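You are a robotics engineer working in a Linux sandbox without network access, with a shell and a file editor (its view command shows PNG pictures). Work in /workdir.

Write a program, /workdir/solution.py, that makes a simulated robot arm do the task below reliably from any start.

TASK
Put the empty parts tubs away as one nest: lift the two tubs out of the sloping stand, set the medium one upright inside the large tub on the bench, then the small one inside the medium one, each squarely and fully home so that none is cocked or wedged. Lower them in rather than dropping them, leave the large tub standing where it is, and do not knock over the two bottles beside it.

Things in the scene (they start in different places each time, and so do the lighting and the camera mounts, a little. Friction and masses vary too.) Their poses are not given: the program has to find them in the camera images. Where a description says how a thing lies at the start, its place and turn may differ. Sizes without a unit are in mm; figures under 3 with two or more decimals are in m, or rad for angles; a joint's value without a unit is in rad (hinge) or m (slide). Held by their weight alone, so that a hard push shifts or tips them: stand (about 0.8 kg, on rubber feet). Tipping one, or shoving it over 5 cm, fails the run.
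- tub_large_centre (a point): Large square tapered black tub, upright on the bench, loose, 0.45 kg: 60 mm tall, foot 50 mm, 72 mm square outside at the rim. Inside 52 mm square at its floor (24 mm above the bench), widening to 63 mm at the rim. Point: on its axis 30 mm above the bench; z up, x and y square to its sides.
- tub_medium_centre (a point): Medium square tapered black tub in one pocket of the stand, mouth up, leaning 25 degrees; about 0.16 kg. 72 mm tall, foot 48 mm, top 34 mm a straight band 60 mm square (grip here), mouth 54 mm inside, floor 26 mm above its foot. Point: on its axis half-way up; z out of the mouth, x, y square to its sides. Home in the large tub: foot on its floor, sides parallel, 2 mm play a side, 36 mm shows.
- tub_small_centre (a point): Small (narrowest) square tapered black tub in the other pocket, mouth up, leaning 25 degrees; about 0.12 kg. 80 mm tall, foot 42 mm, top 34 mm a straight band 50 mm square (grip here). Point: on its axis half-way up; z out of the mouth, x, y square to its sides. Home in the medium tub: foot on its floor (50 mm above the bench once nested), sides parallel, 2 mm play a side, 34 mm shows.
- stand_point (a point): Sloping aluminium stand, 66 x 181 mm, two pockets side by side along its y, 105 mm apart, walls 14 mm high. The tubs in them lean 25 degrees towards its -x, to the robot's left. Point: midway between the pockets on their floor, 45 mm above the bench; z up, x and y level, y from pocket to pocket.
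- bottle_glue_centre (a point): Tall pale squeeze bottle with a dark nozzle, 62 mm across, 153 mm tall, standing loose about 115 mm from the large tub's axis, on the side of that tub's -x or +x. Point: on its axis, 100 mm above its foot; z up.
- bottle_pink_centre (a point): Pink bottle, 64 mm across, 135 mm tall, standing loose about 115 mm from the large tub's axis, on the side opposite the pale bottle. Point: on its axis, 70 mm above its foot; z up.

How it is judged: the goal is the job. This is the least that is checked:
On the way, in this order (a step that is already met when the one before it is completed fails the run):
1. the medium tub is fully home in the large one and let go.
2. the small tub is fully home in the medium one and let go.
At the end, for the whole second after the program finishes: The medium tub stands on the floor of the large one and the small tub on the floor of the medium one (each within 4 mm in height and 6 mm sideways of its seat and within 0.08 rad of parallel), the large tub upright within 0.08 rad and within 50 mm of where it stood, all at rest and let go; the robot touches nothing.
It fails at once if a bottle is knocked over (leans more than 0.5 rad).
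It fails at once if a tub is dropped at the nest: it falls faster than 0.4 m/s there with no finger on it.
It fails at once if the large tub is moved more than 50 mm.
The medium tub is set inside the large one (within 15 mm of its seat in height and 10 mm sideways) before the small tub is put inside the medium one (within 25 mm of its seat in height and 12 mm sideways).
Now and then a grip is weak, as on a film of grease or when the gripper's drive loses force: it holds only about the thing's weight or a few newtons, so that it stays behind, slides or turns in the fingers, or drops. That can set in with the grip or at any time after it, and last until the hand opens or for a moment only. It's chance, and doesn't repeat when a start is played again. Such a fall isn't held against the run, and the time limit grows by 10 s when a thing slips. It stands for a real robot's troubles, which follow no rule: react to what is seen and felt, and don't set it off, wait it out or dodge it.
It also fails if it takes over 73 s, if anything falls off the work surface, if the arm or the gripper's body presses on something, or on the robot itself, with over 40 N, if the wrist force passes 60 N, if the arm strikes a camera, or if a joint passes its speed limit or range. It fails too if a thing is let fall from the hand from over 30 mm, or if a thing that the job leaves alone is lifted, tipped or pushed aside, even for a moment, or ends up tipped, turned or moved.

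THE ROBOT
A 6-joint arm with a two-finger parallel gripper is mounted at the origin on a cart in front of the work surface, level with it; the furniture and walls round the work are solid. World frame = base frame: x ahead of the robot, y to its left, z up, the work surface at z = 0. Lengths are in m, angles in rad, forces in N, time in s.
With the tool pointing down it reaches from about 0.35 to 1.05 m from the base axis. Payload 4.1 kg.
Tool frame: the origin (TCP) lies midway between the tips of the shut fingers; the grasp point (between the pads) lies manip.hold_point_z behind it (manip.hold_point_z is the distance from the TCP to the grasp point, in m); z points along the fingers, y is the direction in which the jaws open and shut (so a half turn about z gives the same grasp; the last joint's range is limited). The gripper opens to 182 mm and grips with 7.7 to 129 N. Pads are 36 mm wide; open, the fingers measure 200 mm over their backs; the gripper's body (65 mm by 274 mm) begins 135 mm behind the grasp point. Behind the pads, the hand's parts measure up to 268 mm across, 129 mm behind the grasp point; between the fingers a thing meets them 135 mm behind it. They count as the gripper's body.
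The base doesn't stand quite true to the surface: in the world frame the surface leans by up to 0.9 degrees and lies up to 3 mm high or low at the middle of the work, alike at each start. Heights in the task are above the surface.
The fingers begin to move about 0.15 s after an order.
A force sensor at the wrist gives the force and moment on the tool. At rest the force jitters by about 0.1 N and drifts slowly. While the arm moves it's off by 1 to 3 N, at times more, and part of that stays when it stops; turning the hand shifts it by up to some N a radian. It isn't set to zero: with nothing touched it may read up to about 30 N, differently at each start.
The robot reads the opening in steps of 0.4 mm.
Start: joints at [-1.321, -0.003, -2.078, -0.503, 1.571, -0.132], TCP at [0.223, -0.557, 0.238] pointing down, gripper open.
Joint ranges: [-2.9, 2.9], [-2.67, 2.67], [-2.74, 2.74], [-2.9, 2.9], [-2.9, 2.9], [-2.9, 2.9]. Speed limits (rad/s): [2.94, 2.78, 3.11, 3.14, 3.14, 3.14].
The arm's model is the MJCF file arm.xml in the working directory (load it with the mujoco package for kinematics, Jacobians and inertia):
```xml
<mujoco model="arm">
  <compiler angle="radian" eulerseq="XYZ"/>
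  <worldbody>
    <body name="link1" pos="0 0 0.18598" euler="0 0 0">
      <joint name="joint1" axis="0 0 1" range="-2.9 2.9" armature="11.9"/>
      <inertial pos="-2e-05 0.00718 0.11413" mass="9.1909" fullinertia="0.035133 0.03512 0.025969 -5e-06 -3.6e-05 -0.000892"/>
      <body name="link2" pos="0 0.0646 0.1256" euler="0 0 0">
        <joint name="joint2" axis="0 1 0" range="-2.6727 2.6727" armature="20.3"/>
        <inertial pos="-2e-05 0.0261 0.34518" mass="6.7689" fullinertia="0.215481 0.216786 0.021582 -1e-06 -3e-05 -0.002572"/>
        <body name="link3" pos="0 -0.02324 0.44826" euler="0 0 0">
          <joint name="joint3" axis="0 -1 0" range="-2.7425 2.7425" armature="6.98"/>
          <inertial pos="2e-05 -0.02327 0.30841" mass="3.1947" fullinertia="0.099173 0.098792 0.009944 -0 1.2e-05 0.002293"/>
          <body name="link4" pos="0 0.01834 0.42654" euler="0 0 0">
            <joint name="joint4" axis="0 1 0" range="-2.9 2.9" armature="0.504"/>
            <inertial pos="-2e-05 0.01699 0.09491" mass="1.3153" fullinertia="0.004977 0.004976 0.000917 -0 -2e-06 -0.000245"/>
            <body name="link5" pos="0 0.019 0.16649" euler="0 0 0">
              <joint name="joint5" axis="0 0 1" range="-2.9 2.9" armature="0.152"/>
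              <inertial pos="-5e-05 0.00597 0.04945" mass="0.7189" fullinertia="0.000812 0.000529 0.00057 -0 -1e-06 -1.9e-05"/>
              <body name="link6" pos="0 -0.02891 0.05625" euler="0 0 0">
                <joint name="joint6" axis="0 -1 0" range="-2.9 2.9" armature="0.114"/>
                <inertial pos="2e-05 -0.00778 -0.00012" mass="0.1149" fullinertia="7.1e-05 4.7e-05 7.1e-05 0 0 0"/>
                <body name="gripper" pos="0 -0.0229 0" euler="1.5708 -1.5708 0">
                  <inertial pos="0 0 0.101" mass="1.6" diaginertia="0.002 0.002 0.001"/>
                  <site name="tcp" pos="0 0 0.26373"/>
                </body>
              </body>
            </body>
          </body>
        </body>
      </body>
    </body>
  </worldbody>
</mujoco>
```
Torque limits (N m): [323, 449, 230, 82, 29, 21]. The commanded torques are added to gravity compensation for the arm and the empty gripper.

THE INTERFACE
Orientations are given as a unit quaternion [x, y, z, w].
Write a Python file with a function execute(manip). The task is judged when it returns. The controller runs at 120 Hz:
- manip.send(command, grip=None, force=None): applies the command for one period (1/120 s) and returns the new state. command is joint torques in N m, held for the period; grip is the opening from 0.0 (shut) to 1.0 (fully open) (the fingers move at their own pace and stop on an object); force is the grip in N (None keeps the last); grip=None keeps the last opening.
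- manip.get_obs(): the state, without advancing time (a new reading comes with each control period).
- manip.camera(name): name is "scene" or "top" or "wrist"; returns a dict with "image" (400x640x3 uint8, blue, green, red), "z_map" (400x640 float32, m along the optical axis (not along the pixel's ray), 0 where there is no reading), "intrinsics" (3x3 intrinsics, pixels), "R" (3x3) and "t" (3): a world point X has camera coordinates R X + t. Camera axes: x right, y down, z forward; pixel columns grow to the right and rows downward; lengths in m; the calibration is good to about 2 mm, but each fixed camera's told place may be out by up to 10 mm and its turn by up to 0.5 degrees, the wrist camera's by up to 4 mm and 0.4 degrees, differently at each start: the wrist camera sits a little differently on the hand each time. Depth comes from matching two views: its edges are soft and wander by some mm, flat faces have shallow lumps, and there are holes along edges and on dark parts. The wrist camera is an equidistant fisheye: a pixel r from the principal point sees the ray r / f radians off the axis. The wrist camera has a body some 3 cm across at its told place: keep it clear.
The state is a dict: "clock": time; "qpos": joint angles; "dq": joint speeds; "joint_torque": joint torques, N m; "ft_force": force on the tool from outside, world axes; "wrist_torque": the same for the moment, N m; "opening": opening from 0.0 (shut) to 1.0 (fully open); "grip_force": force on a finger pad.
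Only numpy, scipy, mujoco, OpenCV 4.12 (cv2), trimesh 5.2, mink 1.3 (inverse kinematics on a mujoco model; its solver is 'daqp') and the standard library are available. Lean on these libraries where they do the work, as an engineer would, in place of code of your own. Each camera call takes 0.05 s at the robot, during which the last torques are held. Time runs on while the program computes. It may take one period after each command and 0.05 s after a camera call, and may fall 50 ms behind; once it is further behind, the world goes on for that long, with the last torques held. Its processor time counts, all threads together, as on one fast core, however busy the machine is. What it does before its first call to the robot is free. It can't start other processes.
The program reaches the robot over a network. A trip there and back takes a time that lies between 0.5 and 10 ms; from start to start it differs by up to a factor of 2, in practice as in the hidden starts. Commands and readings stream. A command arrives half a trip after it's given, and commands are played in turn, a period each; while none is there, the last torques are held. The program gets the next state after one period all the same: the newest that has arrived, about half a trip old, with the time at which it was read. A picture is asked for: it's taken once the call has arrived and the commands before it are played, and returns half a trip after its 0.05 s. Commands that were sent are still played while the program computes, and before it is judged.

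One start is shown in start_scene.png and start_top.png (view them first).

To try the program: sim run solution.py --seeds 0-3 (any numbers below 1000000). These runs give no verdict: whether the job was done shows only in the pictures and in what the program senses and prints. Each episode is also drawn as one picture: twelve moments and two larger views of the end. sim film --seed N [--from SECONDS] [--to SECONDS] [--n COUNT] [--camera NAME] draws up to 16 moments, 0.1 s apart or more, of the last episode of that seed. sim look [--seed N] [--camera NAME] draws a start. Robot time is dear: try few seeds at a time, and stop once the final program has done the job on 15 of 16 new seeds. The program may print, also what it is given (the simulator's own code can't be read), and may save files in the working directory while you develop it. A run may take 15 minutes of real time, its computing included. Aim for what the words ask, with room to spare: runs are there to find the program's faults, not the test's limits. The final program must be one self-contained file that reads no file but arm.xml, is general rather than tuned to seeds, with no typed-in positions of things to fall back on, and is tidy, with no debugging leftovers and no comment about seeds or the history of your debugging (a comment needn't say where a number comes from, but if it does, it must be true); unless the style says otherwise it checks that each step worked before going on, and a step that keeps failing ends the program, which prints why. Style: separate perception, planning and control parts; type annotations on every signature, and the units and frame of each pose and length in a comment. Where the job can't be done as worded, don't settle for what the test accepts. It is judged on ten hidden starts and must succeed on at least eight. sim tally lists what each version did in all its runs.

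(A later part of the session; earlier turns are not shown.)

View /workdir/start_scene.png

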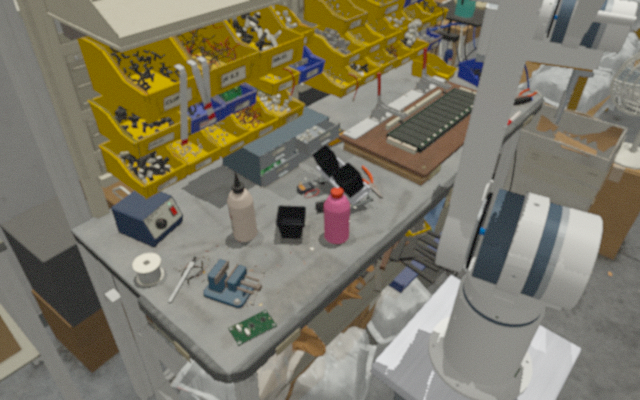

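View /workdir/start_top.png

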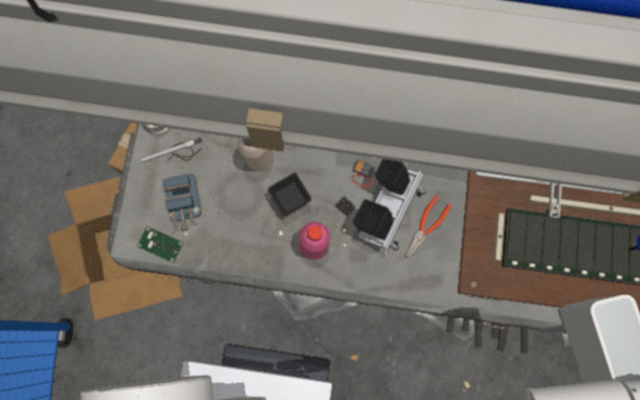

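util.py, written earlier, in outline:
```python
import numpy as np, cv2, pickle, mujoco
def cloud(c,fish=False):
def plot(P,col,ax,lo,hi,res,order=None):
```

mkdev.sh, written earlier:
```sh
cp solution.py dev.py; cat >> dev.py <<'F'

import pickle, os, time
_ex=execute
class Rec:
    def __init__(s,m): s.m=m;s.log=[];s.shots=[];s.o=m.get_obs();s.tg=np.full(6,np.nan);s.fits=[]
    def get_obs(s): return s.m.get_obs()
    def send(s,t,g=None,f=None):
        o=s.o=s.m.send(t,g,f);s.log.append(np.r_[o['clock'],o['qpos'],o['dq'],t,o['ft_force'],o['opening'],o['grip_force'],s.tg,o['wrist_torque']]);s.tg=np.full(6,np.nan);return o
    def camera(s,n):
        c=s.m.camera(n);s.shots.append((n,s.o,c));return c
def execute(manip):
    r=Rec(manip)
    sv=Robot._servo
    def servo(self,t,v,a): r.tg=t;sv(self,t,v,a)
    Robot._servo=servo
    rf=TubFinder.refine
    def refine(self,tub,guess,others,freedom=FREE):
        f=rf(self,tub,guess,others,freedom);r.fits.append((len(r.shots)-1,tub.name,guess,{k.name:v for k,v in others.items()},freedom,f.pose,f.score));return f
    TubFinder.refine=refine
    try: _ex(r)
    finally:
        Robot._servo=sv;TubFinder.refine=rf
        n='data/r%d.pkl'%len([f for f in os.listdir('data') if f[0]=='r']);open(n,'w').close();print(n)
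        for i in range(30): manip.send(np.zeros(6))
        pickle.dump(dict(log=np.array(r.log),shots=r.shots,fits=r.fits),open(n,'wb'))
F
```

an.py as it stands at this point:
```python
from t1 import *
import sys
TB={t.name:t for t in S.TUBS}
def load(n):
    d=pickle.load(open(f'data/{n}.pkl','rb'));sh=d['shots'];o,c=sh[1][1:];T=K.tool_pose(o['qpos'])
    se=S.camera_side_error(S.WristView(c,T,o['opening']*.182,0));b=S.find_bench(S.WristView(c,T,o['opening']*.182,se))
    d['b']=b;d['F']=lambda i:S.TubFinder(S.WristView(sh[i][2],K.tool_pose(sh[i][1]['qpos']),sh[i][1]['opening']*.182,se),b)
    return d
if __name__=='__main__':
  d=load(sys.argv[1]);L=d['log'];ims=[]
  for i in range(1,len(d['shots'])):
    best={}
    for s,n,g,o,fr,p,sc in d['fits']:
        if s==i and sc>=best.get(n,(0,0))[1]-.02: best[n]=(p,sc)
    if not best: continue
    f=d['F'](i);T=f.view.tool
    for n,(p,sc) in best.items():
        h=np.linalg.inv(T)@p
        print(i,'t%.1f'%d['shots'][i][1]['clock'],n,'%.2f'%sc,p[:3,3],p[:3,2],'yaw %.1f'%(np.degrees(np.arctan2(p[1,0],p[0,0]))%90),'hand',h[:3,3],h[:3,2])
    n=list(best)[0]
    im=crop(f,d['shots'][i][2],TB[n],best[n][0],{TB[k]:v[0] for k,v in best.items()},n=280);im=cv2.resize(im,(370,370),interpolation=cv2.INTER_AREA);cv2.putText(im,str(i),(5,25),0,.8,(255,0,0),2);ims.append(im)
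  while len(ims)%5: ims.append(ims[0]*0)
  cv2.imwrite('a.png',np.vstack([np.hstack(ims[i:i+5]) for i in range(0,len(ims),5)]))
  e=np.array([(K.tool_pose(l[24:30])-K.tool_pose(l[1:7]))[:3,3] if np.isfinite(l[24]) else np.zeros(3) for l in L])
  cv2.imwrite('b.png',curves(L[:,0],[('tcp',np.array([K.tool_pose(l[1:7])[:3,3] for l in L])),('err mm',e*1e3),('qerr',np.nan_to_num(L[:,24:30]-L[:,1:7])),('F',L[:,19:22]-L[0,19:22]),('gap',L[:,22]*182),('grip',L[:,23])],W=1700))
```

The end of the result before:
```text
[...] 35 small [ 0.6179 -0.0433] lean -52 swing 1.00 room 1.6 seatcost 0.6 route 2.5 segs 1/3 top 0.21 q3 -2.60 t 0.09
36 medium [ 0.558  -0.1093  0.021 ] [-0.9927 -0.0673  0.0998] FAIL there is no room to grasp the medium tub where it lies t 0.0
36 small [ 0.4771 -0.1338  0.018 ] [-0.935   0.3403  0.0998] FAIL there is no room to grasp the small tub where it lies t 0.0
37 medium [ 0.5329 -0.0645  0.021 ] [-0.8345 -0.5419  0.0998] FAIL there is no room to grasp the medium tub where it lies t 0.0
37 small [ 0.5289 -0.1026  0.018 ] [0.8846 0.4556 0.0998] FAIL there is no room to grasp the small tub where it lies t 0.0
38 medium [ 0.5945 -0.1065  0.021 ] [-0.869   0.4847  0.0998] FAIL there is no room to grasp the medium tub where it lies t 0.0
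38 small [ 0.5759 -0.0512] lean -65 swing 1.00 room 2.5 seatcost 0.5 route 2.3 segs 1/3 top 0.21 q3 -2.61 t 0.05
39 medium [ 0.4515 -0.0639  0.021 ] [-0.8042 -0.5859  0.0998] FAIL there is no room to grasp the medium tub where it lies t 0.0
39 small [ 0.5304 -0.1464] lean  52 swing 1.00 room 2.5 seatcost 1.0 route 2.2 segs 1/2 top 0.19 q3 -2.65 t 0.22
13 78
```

```bash
cd /workdir; sh mkdev.sh; sim run dev.py --seeds 1-6
```

```text
seed 1: ran (31.72 s, 1.57 s of it while the program computed)
  peaks (forces smoothed over 0.04 s; joint_speed as a share of its limit): {'wrist_N': 10.08, 'joint_speed': 0.64}
  printed:
     15.0 s  the medium tub is home: +0.5 mm in height, 0.3 mm sideways, 0.016 rad off parallel
     25.0 s  the large tub is not where it was; looking again
     29.9 s  the small tub is home: +0.2 mm in height, 3.1 mm sideways, 0.011 rad off parallel
    data/r5.pkl
seed 2: ran (28.45 s, 1.68 s of it while the program computed)
  peaks (forces smoothed over 0.04 s; joint_speed as a share of its limit): {'wrist_N': 4.31, 'joint_speed': 0.64}
  printed:
     15.3 s  the medium tub is home: -0.8 mm in height, 0.5 mm sideways, 0.023 rad off parallel
     26.8 s  the small tub is home: +0.1 mm in height, 0.6 mm sideways, 0.012 rad off parallel
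    data/r4.pkl
seed 3: ran (27.62 s, 1.46 s of it while the program computed)
  peaks (forces smoothed over 0.04 s; joint_speed as a share of its limit): {'wrist_N': 6.69, 'joint_speed': 0.51}
  printed:
     15.1 s  the medium tub is home: +1.8 mm in height, 1.4 mm sideways, 0.011 rad off parallel
     26.1 s  the small tub is home: +1.5 mm in height, 0.9 mm sideways, 0.008 rad off parallel
    data/r2.pkl
seed 4: ran (27.83 s, 1.49 s of it while the program computed)
  peaks (forces smoothed over 0.04 s; joint_speed as a share of its limit): {'wrist_N': 5.5, 'joint_speed': 0.64}
  printed:
     14.9 s  the medium tub is home: -0.0 mm in height, 0.9 mm sideways, 0.014 rad off parallel
     26.3 s  the small tub is home: +0.7 mm in height, 0.4 mm sideways, 0.016 rad off parallel
    data/r3.pkl
seed 5: ran (28.5 s, 1.51 s of it while the program computed)
  peaks (forces smoothed over 0.04 s; joint_speed as a share of its limit): {'wrist_N': 6.08, 'joint_speed': 0.54}
  printed:
     16.6 s  the medium tub is home: -0.4 mm in height, 1.1 mm sideways, 0.015 rad off parallel
     26.9 s  the small tub is home: +0.4 mm in height, 1.0 mm sideways, 0.019 rad off parallel
    data/r6.pkl
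seed 6: ran (39.38 s, 1.66 s of it while the program computed)
  peaks (forces smoothed over 0.04 s; joint_speed as a share of its limit): {'wrist_N': 8.74, 'joint_speed': 0.64}
  printed:
     15.5 s  the medium tub is home: -0.0 mm in height, 1.0 mm sideways, 0.022 rad off parallel
     21.8 s  the grip on the small tub is too weak to carry it; looking again
     37.8 s  the small tub is home: +0.1 mm in height, 1.0 mm sideways, 0.010 rad off parallel
    data/r7.pkl
seed 1 drawn, picture: /workdir/pics/film_11_1.png
seed 2 drawn, picture: /workdir/pics/film_11_2.png
seed 3 drawn, picture: /workdir/pics/film_11_3.png
seed 4 drawn, picture: /workdir/pics/film_11_4.png
seed 5 drawn, picture: /workdir/pics/film_11_5.png
seed 6 drawn, picture: /workdir/pics/film_11_6.png
6 run
```

```bash
cd /workdir; sed -i 's/sh\[1\]\[1:\]/sh[1][1:]/' an.py; python an.py r7 >/dev/null; cp b.png c.png; python an.py r5 | cut -c1-170
cat > t6.py <<'E'
from util import *
import sys
o=[]
for n in sys.argv[1:]:
    L=pickle.load(open(f'data/{n}.pkl','rb'))['log']
    o.append(curves(L[:,0],[(n+' F',L[:,19:22]-L[0,19:22]),('grip/gap',np.c_[L[:,23],np.minimum(L[:,22]*182,90)])],W=1700,H=110))
cv2.imwrite('d.png',np.vstack(o))
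E
python t6.py r2 r3 r4 r5 r6 r7
```

View /workdir/a.png

View /workdir/d.png

View /workdir/pics/film_11_6.png

```text
4 t2.6 large 0.96 [ 0.4943 -0.2453 -0.0012] [ 0.0127 -0.0027  0.9999] yaw 19.1 hand [0.0444 0.1654 0.3012] [ 0.0127  0.0027 -0.9999]
4 t2.6 medium 0.61 [ 0.4915 -0.2456 -0.0028] [ 0.0143 -0.041   0.9991] yaw 19.5 hand [0.0416 0.1656 0.3028] [ 0.0143  0.041  -0.9991]
4 t2.6 small 0.96 [0.5773 0.0243 0.039 ] [-0.09    0.3978  0.913 ] yaw 13.5 hand [ 0.1275 -0.1043  0.261 ] [-0.09   -0.3979 -0.913 ]
5 t4.4 medium 0.95 [ 0.4762 -0.0054  0.0429] [-0.0741  0.4176  0.9056] yaw 13.9 hand [0.0559 0.1254 0.2572] [-0.0737 -0.4176 -0.9056]
6 t6.2 medium 0.98 [ 0.4794 -0.0025  0.0418] [-0.0936  0.4059  0.9091] yaw 13.9 hand [-0.0023 -0.0038  0.106 ] [ 0.0068  0.0219 -0.9997]
7 t9.0 medium 0.98 [0.4766 0.0123 0.0736] [-0.095   0.4131  0.9057] yaw 14.0 hand [-0.0006 -0.0001  0.0458] [-0.0067 -0.0001 -1.    ]
8 t11.4 medium 0.96 [ 0.4951 -0.2458  0.0888] [ 0.013  -0.0021  0.9999] yaw 19.1 hand [-0.0003 -0.0001  0.0459] [-0.0072 -0.0002 -1.    ]
8 t11.4 large 0.84 [ 0.4984 -0.2455 -0.0011] [ 0.0127 -0.0027  0.9999] yaw 19.6 hand [-0.0039 -0.0014  0.1358] [-0.0067 -0.0006 -1.    ]
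9 t13.8 medium 0.97 [ 0.4985 -0.246   0.0235] [0.0181 0.0005 0.9998] yaw 19.6 hand [ 0.0004 -0.0001  0.0458] [-0.0133 -0.0002 -0.9999]
10 t14.9 medium 0.97 [ 0.4986 -0.2466  0.0232] [0.013  0.0128 0.9998] yaw 19.9 hand [ 0.0003 -0.0009  0.106 ] [-0.0125  0.0134 -0.9998]
10 t14.9 large 0.97 [ 0.4983 -0.2456 -0.0013] [ 0.0127 -0.0027  0.9999] yaw 19.7 hand [0.0002 0.     0.1305] [-0.007  -0.0011 -1.    ]
11 t18.2 small 0.97 [0.5811 0.0262 0.0379] [-0.1054  0.4016  0.9097] yaw 14.4 hand [-0.0273 -0.0042  0.1159] [ 0.4142  0.0137 -0.9101]
12 t21.0 small 0.98 [0.5778 0.0399 0.07  ] [-0.1052  0.4017  0.9097] yaw 14.4 hand [-0.0258  0.0001  0.0557] [ 0.4228  0.     -0.9062]
13 t24.9 small 1.00 [ 0.4997 -0.2462  0.1147] [ 0.013  -0.0038  0.9999] yaw 19.9 hand [-0.0258  0.0001  0.0557] [ 0.4235  0.0001 -0.9059]
13 t24.9 large 0.00 [ 0.4983 -0.2456 -0.0013] [ 0.0127 -0.0027  0.9999] yaw 19.7 hand [-0.075  -0.      0.1608] [ 0.4225  0.     -0.9064]
15 t29.8 large 0.99 [ 0.4952 -0.2459 -0.0013] [ 0.0127 -0.0027  0.9999] yaw 19.2 hand [0.0454 0.1658 0.3013] [ 0.0125  0.0029 -0.9999]
15 t29.8 small 0.91 [ 0.4983 -0.2478  0.0489] [ 0.0161 -0.013   0.9998] yaw 19.4 hand [0.0485 0.1677 0.2511] [ 0.0159  0.0133 -0.9998]
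```

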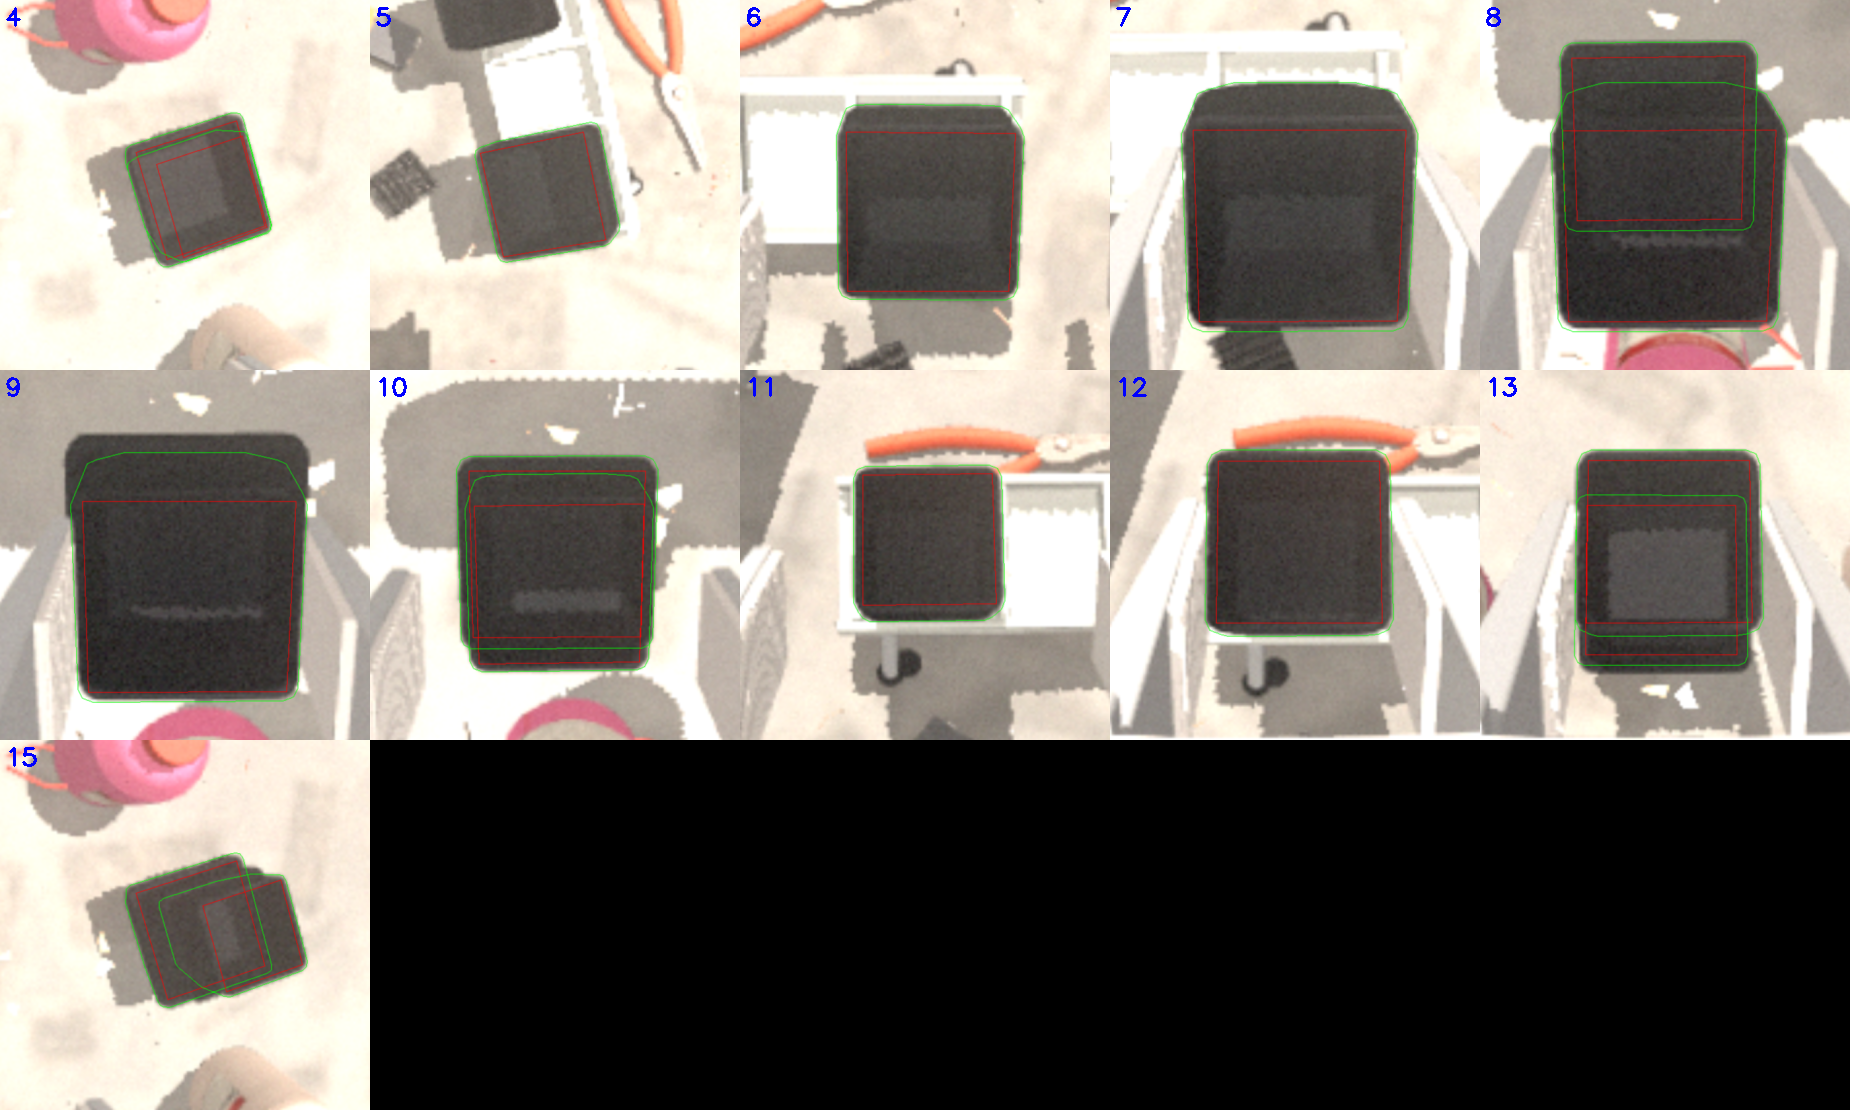

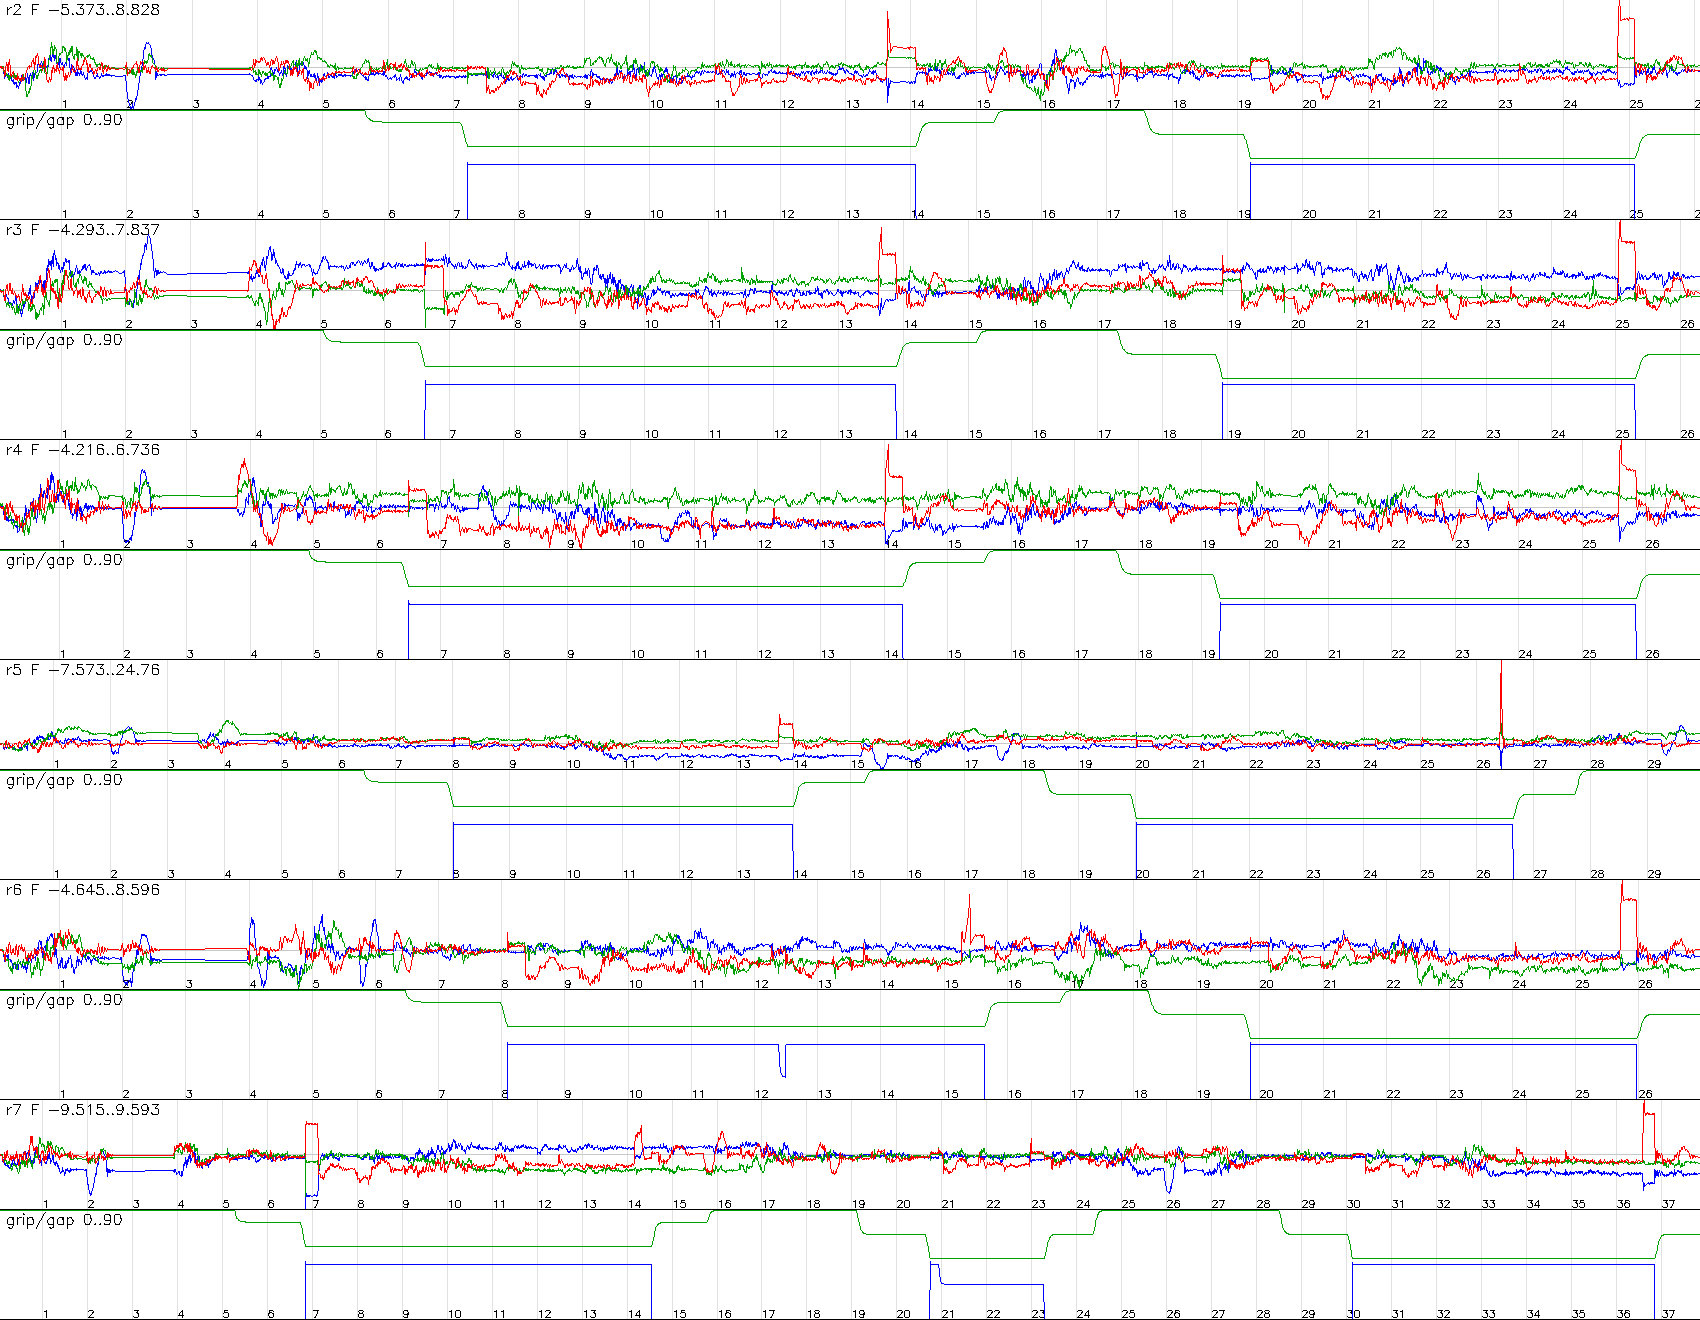

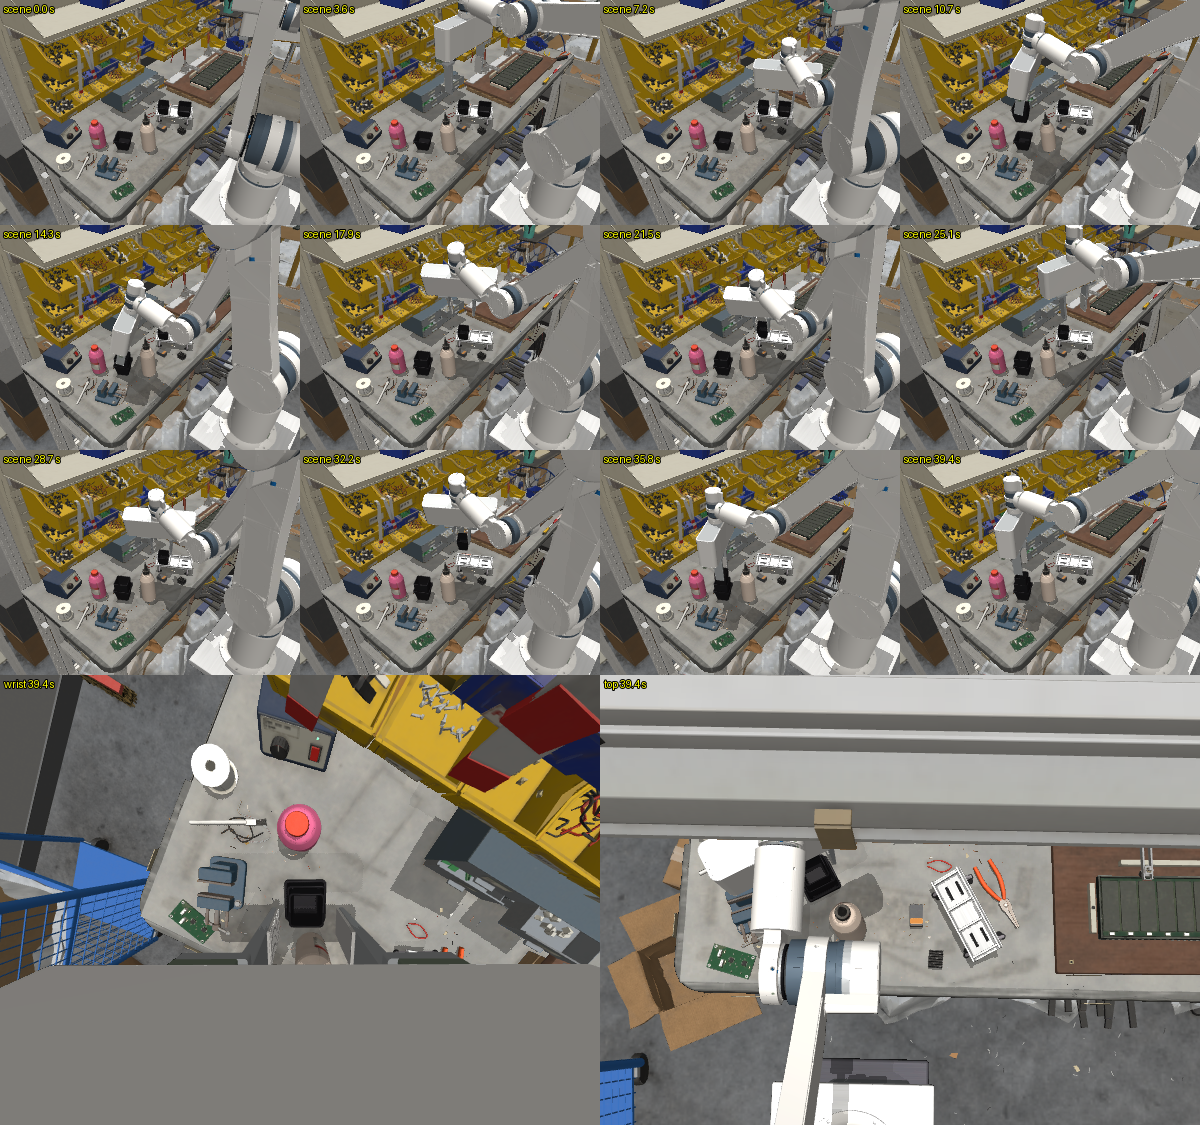

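```bash
cd /workdir; python an.py r2 | cut -c1-170; cat > t7.py <<'E'
from an import *
d=load('r5');f=d['F'](4);m=[x for x in d['fits'] if x[0]==5][-1][5]
for x in d['fits']:
    if x[0]==4: print(x[1],x[5][:3,3],x[5][:3,2],round(x[6],2))
print(f.refine(S.MEDIUM,m,{}))
for b in f._blobs({}): print(len(b),b.mean(0),np.ptp(b,axis=0),np.minimum(f._gap(S.MEDIUM,m,b),.006).mean())
im=d['shots'][4][2]['image'].copy();px=f.view.project(f.dark).round().astype(int);im2=im.copy();im2[px[:,1],px[:,0]]=(0,0,255)
cv2.imwrite('a.png',cv2.resize(np.vstack([im[:300],im2[:300]]),None,fx=2,fy=2))
E
python t7.py
```

View /workdir/a.png

```text
4 t2.6 large 0.97 [ 0.4862 -0.2335 -0.0042] [ 0.0122 -0.0046  0.9999] yaw 74.6 hand [0.0363 0.1535 0.3043] [ 0.0122  0.0045 -0.9999]
4 t2.6 medium 0.94 [0.5783 0.0271 0.038 ] [-0.1016  0.3564  0.9288] yaw 18.7 hand [ 0.1284 -0.107   0.262 ] [-0.1016 -0.3564 -0.9288]
4 t2.6 small 0.92 [ 0.4795 -0.005   0.0387] [-0.1275  0.3895  0.9122] yaw 19.1 hand [ 0.0297 -0.075   0.2613] [-0.1275 -0.3896 -0.9121]
5 t5.4 medium 0.95 [0.579  0.0229 0.0407] [-0.1172  0.402   0.9081] yaw 18.0 hand [-0.0109  0.0049  0.1076] [ 0.2074 -0.0528 -0.9768]
6 t8.2 medium 0.99 [0.576  0.0358 0.0733] [-0.1311  0.3969  0.9085] yaw 18.4 hand [-0.0095 -0.      0.0484] [ 0.1932  0.     -0.9812]
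7 t11.5 medium 0.82 [ 0.4867 -0.2337  0.0857] [ 0.0184 -0.0063  0.9998] yaw 74.6 hand [-0.0098 -0.      0.0483] [ 0.1988  0.     -0.98  ]
7 t11.5 large 0.76 [ 0.4887 -0.2325 -0.0039] [ 0.0122 -0.0046  0.9999] yaw 74.6 hand [-0.0244 -0.0015  0.1368] [ 0.1924 -0.0001 -0.9813]
8 t13.7 medium 0.89 [ 0.4773 -0.2301  0.0226] [ 0.0251 -0.0058  0.9997] yaw 74.7 hand [-0.0216 -0.      0.0459] [ 0.2111  0.0001 -0.9775]
9 t15.0 medium 0.74 [ 0.4892 -0.2334  0.0219] [ 0.0077 -0.001   1.    ] yaw 74.6 hand [-0.0092 -0.0003  0.1087] [ 0.1926  0.0013 -0.9813]
9 t15.0 large 0.83 [ 0.4875 -0.2324 -0.0039] [ 0.0122 -0.0046  0.9999] yaw 75.2 hand [-0.0158 -0.0009  0.1337] [ 0.1978  0.0035 -0.9802]
10 t17.4 small 0.98 [ 0.4787 -0.0072  0.04  ] [-0.116   0.3982  0.9099] yaw 18.4 hand [-0.0013  0.0023  0.1134] [ 0.0131 -0.0053 -0.9999]
11 t20.2 small 0.95 [0.4742 0.0066 0.0723] [-0.1156  0.3983  0.9099] yaw 18.4 hand [ 0.0001 -0.      0.0535] [ 0.0002 -0.     -1.    ]
12 t22.7 small 0.96 [ 0.4907 -0.2339  0.112 ] [ 0.009  -0.0032  1.    ] yaw 74.6 hand [ 0.0007 -0.0001  0.0536] [-0.0031 -0.0001 -1.    ]
12 t22.7 large 1.00 [ 0.487  -0.2322 -0.0039] [ 0.0122 -0.0046  0.9999] yaw 74.8 hand [-0.0018 -0.0006  0.1695] [ 0.0004  0.0004 -1.    ]
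13 t24.9 small 0.94 [ 0.4895 -0.2331  0.0485] [ 0.006  -0.0032  1.    ] yaw 74.3 hand [ 0.0009 -0.0001  0.0535] [-0.0086 -0.0001 -1.    ]
14 t26.0 small 0.97 [ 0.4893 -0.2323  0.0478] [ 0.0111 -0.0093  0.9999] yaw 74.7 hand [ 0.0007 -0.0009  0.1141] [-0.0023  0.0043 -1.    ]
14 t26.0 large 0.99 [ 0.4874 -0.2324 -0.0037] [ 0.0122 -0.0046  0.9999] yaw 74.9 hand [-0.0004 -0.0002  0.1656] [-0.0025 -0.0006 -1.    ]
large [ 0.4935 -0.2461 -0.0011] [0.0266 0.0159 0.9995] 0.97
large [ 0.4935 -0.2461 -0.0011] [0.0272 0.0159 0.9995] 0.97
large [0.5977 0.0478 0.0875] [-0.9363 -0.0583 -0.3463] 0.29
large [0.5748 0.0536 0.1064] [-0.2704 -0.2514 -0.9293] 0.37
large [0.577  0.0136 0.081 ] [-0.3296  0.8641 -0.3803] 0.39
medium [ 0.5501 -0.4968  0.0557] [-0.944  -0.2597  0.2034] 0.23
medium [ 0.5503 -0.4968  0.0558] [-0.9456 -0.255   0.202 ] 0.23
medium [ 0.4915 -0.2456 -0.0028] [ 0.0145 -0.0413  0.999 ] 0.61
medium [ 0.4915 -0.2456 -0.0028] [ 0.0143 -0.041   0.9991] 0.61
medium [ 0.4556 -0.2594  0.0459] [0.9333 0.3493 0.0835] 0.42
medium [0.6156 0.0585 0.082 ] [-0.9479 -0.2905 -0.1303] 0.32
medium [0.573  0.0567 0.1098] [-0.1354 -0.358  -0.9238] 0.47
medium [0.5655 0.0847 0.0603] [ 0.2771 -0.8566  0.4352] 0.33
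small [ 0.5587 -0.497   0.06  ] [-0.9985 -0.0097 -0.0531] 0.34
small [ 0.5591 -0.4975  0.0599] [-0.9984  0.0026 -0.0556] 0.26
small [ 0.4898 -0.2519 -0.0032] [0.0062 0.0087 0.9999] 0.45
small [ 0.49   -0.2523 -0.0031] [0.0034 0.0141 0.9999] 0.46
small [ 0.447  -0.274   0.0417] [0.9167 0.3959 0.0543] 0.37
small [0.5773 0.0244 0.039 ] [-0.0903  0.3968  0.9135] 0.97
small [0.5773 0.0243 0.039 ] [-0.09    0.3978  0.913 ] 0.96
small [0.6247 0.0585 0.0915] [-0.9624 -0.2526 -0.1   ] 0.35
large [ 0.4943 -0.2453 -0.0012] [ 0.0127 -0.0027  0.9999] 0.96
medium [ 0.5501 -0.4968  0.0557] [-0.944  -0.2597  0.2034] 0.23
medium [ 0.5503 -0.4968  0.0558] [-0.9456 -0.255   0.202 ] 0.23
Fit(pose=array([[-0.0676, -0.9781,  0.1967,  0.4616],
       [ 0.4419, -0.2061, -0.8731,  0.0629],
       [ 0.8945,  0.0279,  0.4462,  0.0677],
       [ 0.    ,  0.    ,  0.    ,  1.    ]]), score=0.477416440831075)
214 [ 0.5172 -0.3916  0.0451] [0.3014 0.0216 0.0397] 0.006
260 [ 0.5068 -0.4816  0.0705] [0.1236 0.0524 0.0206] 0.006
282 [0.4714 0.0212 0.0771] [0.0678 0.1332 0.1091] 0.0045282335342575536
297 [ 0.4934 -0.2504  0.0355] [0.0842 0.0865 0.0377] 0.005999999999999999
285 [0.5735 0.0419 0.0889] [0.0561 0.0832 0.1053] 0.005999999999999999
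```

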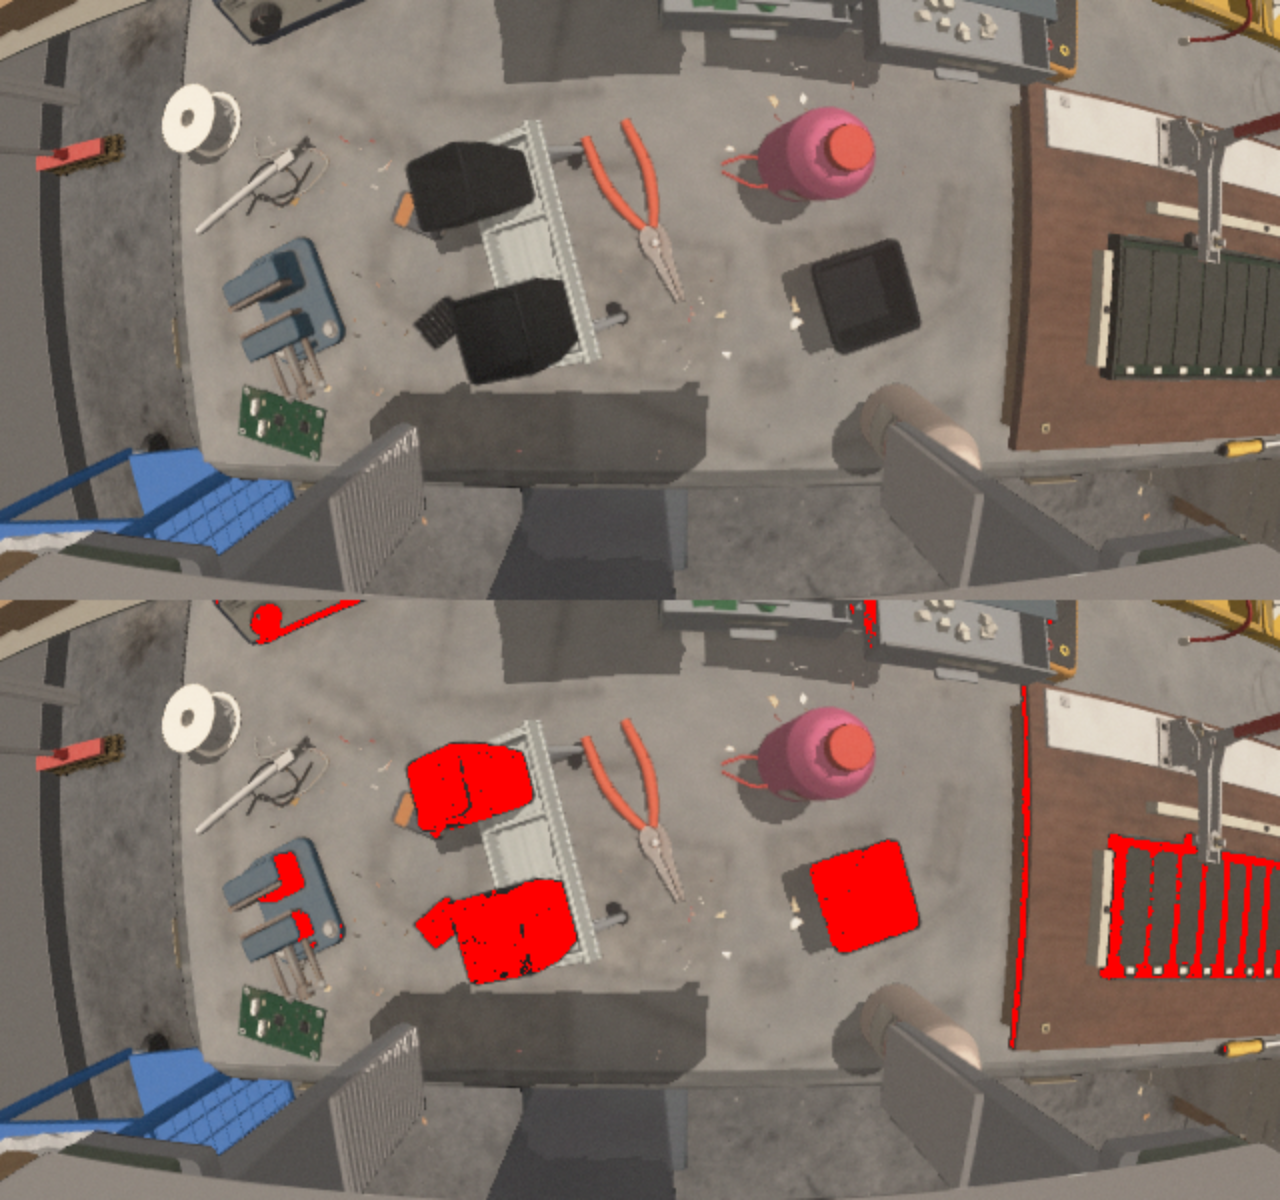

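```bash
cd /workdir; python an.py r2 >/dev/null; python -c "
from an import *
d=load('r2')
for x in d['fits']:
    if x[0] in(7,8,9): print(x[0],x[1],x[2][:3,3],x[5][:3,3],x[5][:3,2],round(x[6],2))
ims=[]
for i in (7,8,9):
    f=d['F'](i);s,n,g,o,fr,p,sc=[x for x in d['fits'] if x[0]==i][0];t=TB[n];p=g
    v=f.view;u0,v0=v.project(S.to_parent(p,t.centre)).astype(int);W=np.s_[v0-70:v0+70,u0-60:u0+60]
    X=v.points[W].reshape(-1,3);dist,off,nn=t.surface_gap(S.to_local(p,X),S.to_local(p,v.eye))
    im=cv2.applyColorMap(np.clip(128+off/.004*128,0,255).astype('u1').reshape(140,120),cv2.COLORMAP_TURBO);im[~v.valid[W]|(dist.reshape(140,120)>.01)]=0
    loc=S.to_local(p,X)[(abs(S.to_local(p,X)[:,1])<.012)&v.valid[W].ravel()]
    pl=plot(loc,np.zeros((len(loc),3)),(0,2),(-.045,-.005),(.045,.09),.00025)
    sec=np.vstack([t.section,t.section[::-1]*[-1,1]]);cv2.polylines(pl,[np.c_[(sec[:,0]+.045)/.00025,(.09-sec[:,1])/.00025].astype('i4')],0,(0,0,255))
    ims.append(np.vstack([cv2.resize(im,None,fx=3,fy=3,interpolation=0),pl]))
cv2.imwrite('d.png',np.hstack(ims))
"
```

View /workdir/a.png

View /workdir/d.png

```text
7 medium [ 0.4871 -0.2338  0.0856] [ 0.4867 -0.2337  0.0857] [ 0.0184 -0.0063  0.9998] 0.82
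7 large [ 0.4862 -0.2335 -0.0042] [ 0.4887 -0.2325 -0.0039] [ 0.0122 -0.0046  0.9999] 0.76
8 medium [ 0.4889 -0.2333  0.0223] [ 0.4895 -0.2334  0.0225] [-0.0039  0.0023  1.    ] 0.78
8 medium [ 0.4889 -0.2333  0.0223] [ 0.4895 -0.2334  0.0225] [-0.0039  0.0023  1.    ] 0.78
8 medium [ 0.491  -0.2339  0.0105] [ 0.4896 -0.2334  0.0224] [-0.0004  0.0013  1.    ] 0.78
8 medium [ 0.4743 -0.2293  0.0238] [ 0.489  -0.2333  0.0223] [ 0.0108 -0.0018  0.9999] 0.78
8 medium [ 0.4764 -0.2299  0.0121] [ 0.489  -0.2333  0.0223] [ 0.0109 -0.0018  0.9999] 0.78
8 medium [ 0.5034 -0.2373  0.0246] [ 0.4899 -0.2335  0.0225] [-0.0075  0.0033  1.    ] 0.78
8 medium [ 0.5056 -0.2379  0.0128] [ 0.4898 -0.2335  0.0225] [-0.0069  0.0031  1.    ] 0.78
8 medium [ 0.4604 -0.2255  0.0291] [ 0.4773 -0.2301  0.0226] [ 0.0251 -0.0058  0.9997] 0.89
8 medium [ 0.4626 -0.2261  0.0173] [ 0.4888 -0.2332  0.0222] [ 0.0325 -0.0078  0.9994] 0.78
8 medium [ 0.517  -0.2409  0.0306] [ 0.496  -0.2352  0.023 ] [-0.1014  0.029   0.9944] 0.76
8 medium [ 0.5191 -0.2415  0.0188] [ 0.4933 -0.2345  0.0226] [-0.0603  0.0178  0.998 ] 0.79
9 medium [ 0.4773 -0.2301  0.0226] [ 0.4892 -0.2334  0.0219] [ 0.0077 -0.001   1.    ] 0.74
9 large [ 0.4887 -0.2325 -0.0039] [ 0.4875 -0.2324 -0.0039] [ 0.0122 -0.0046  0.9999] 0.83
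```

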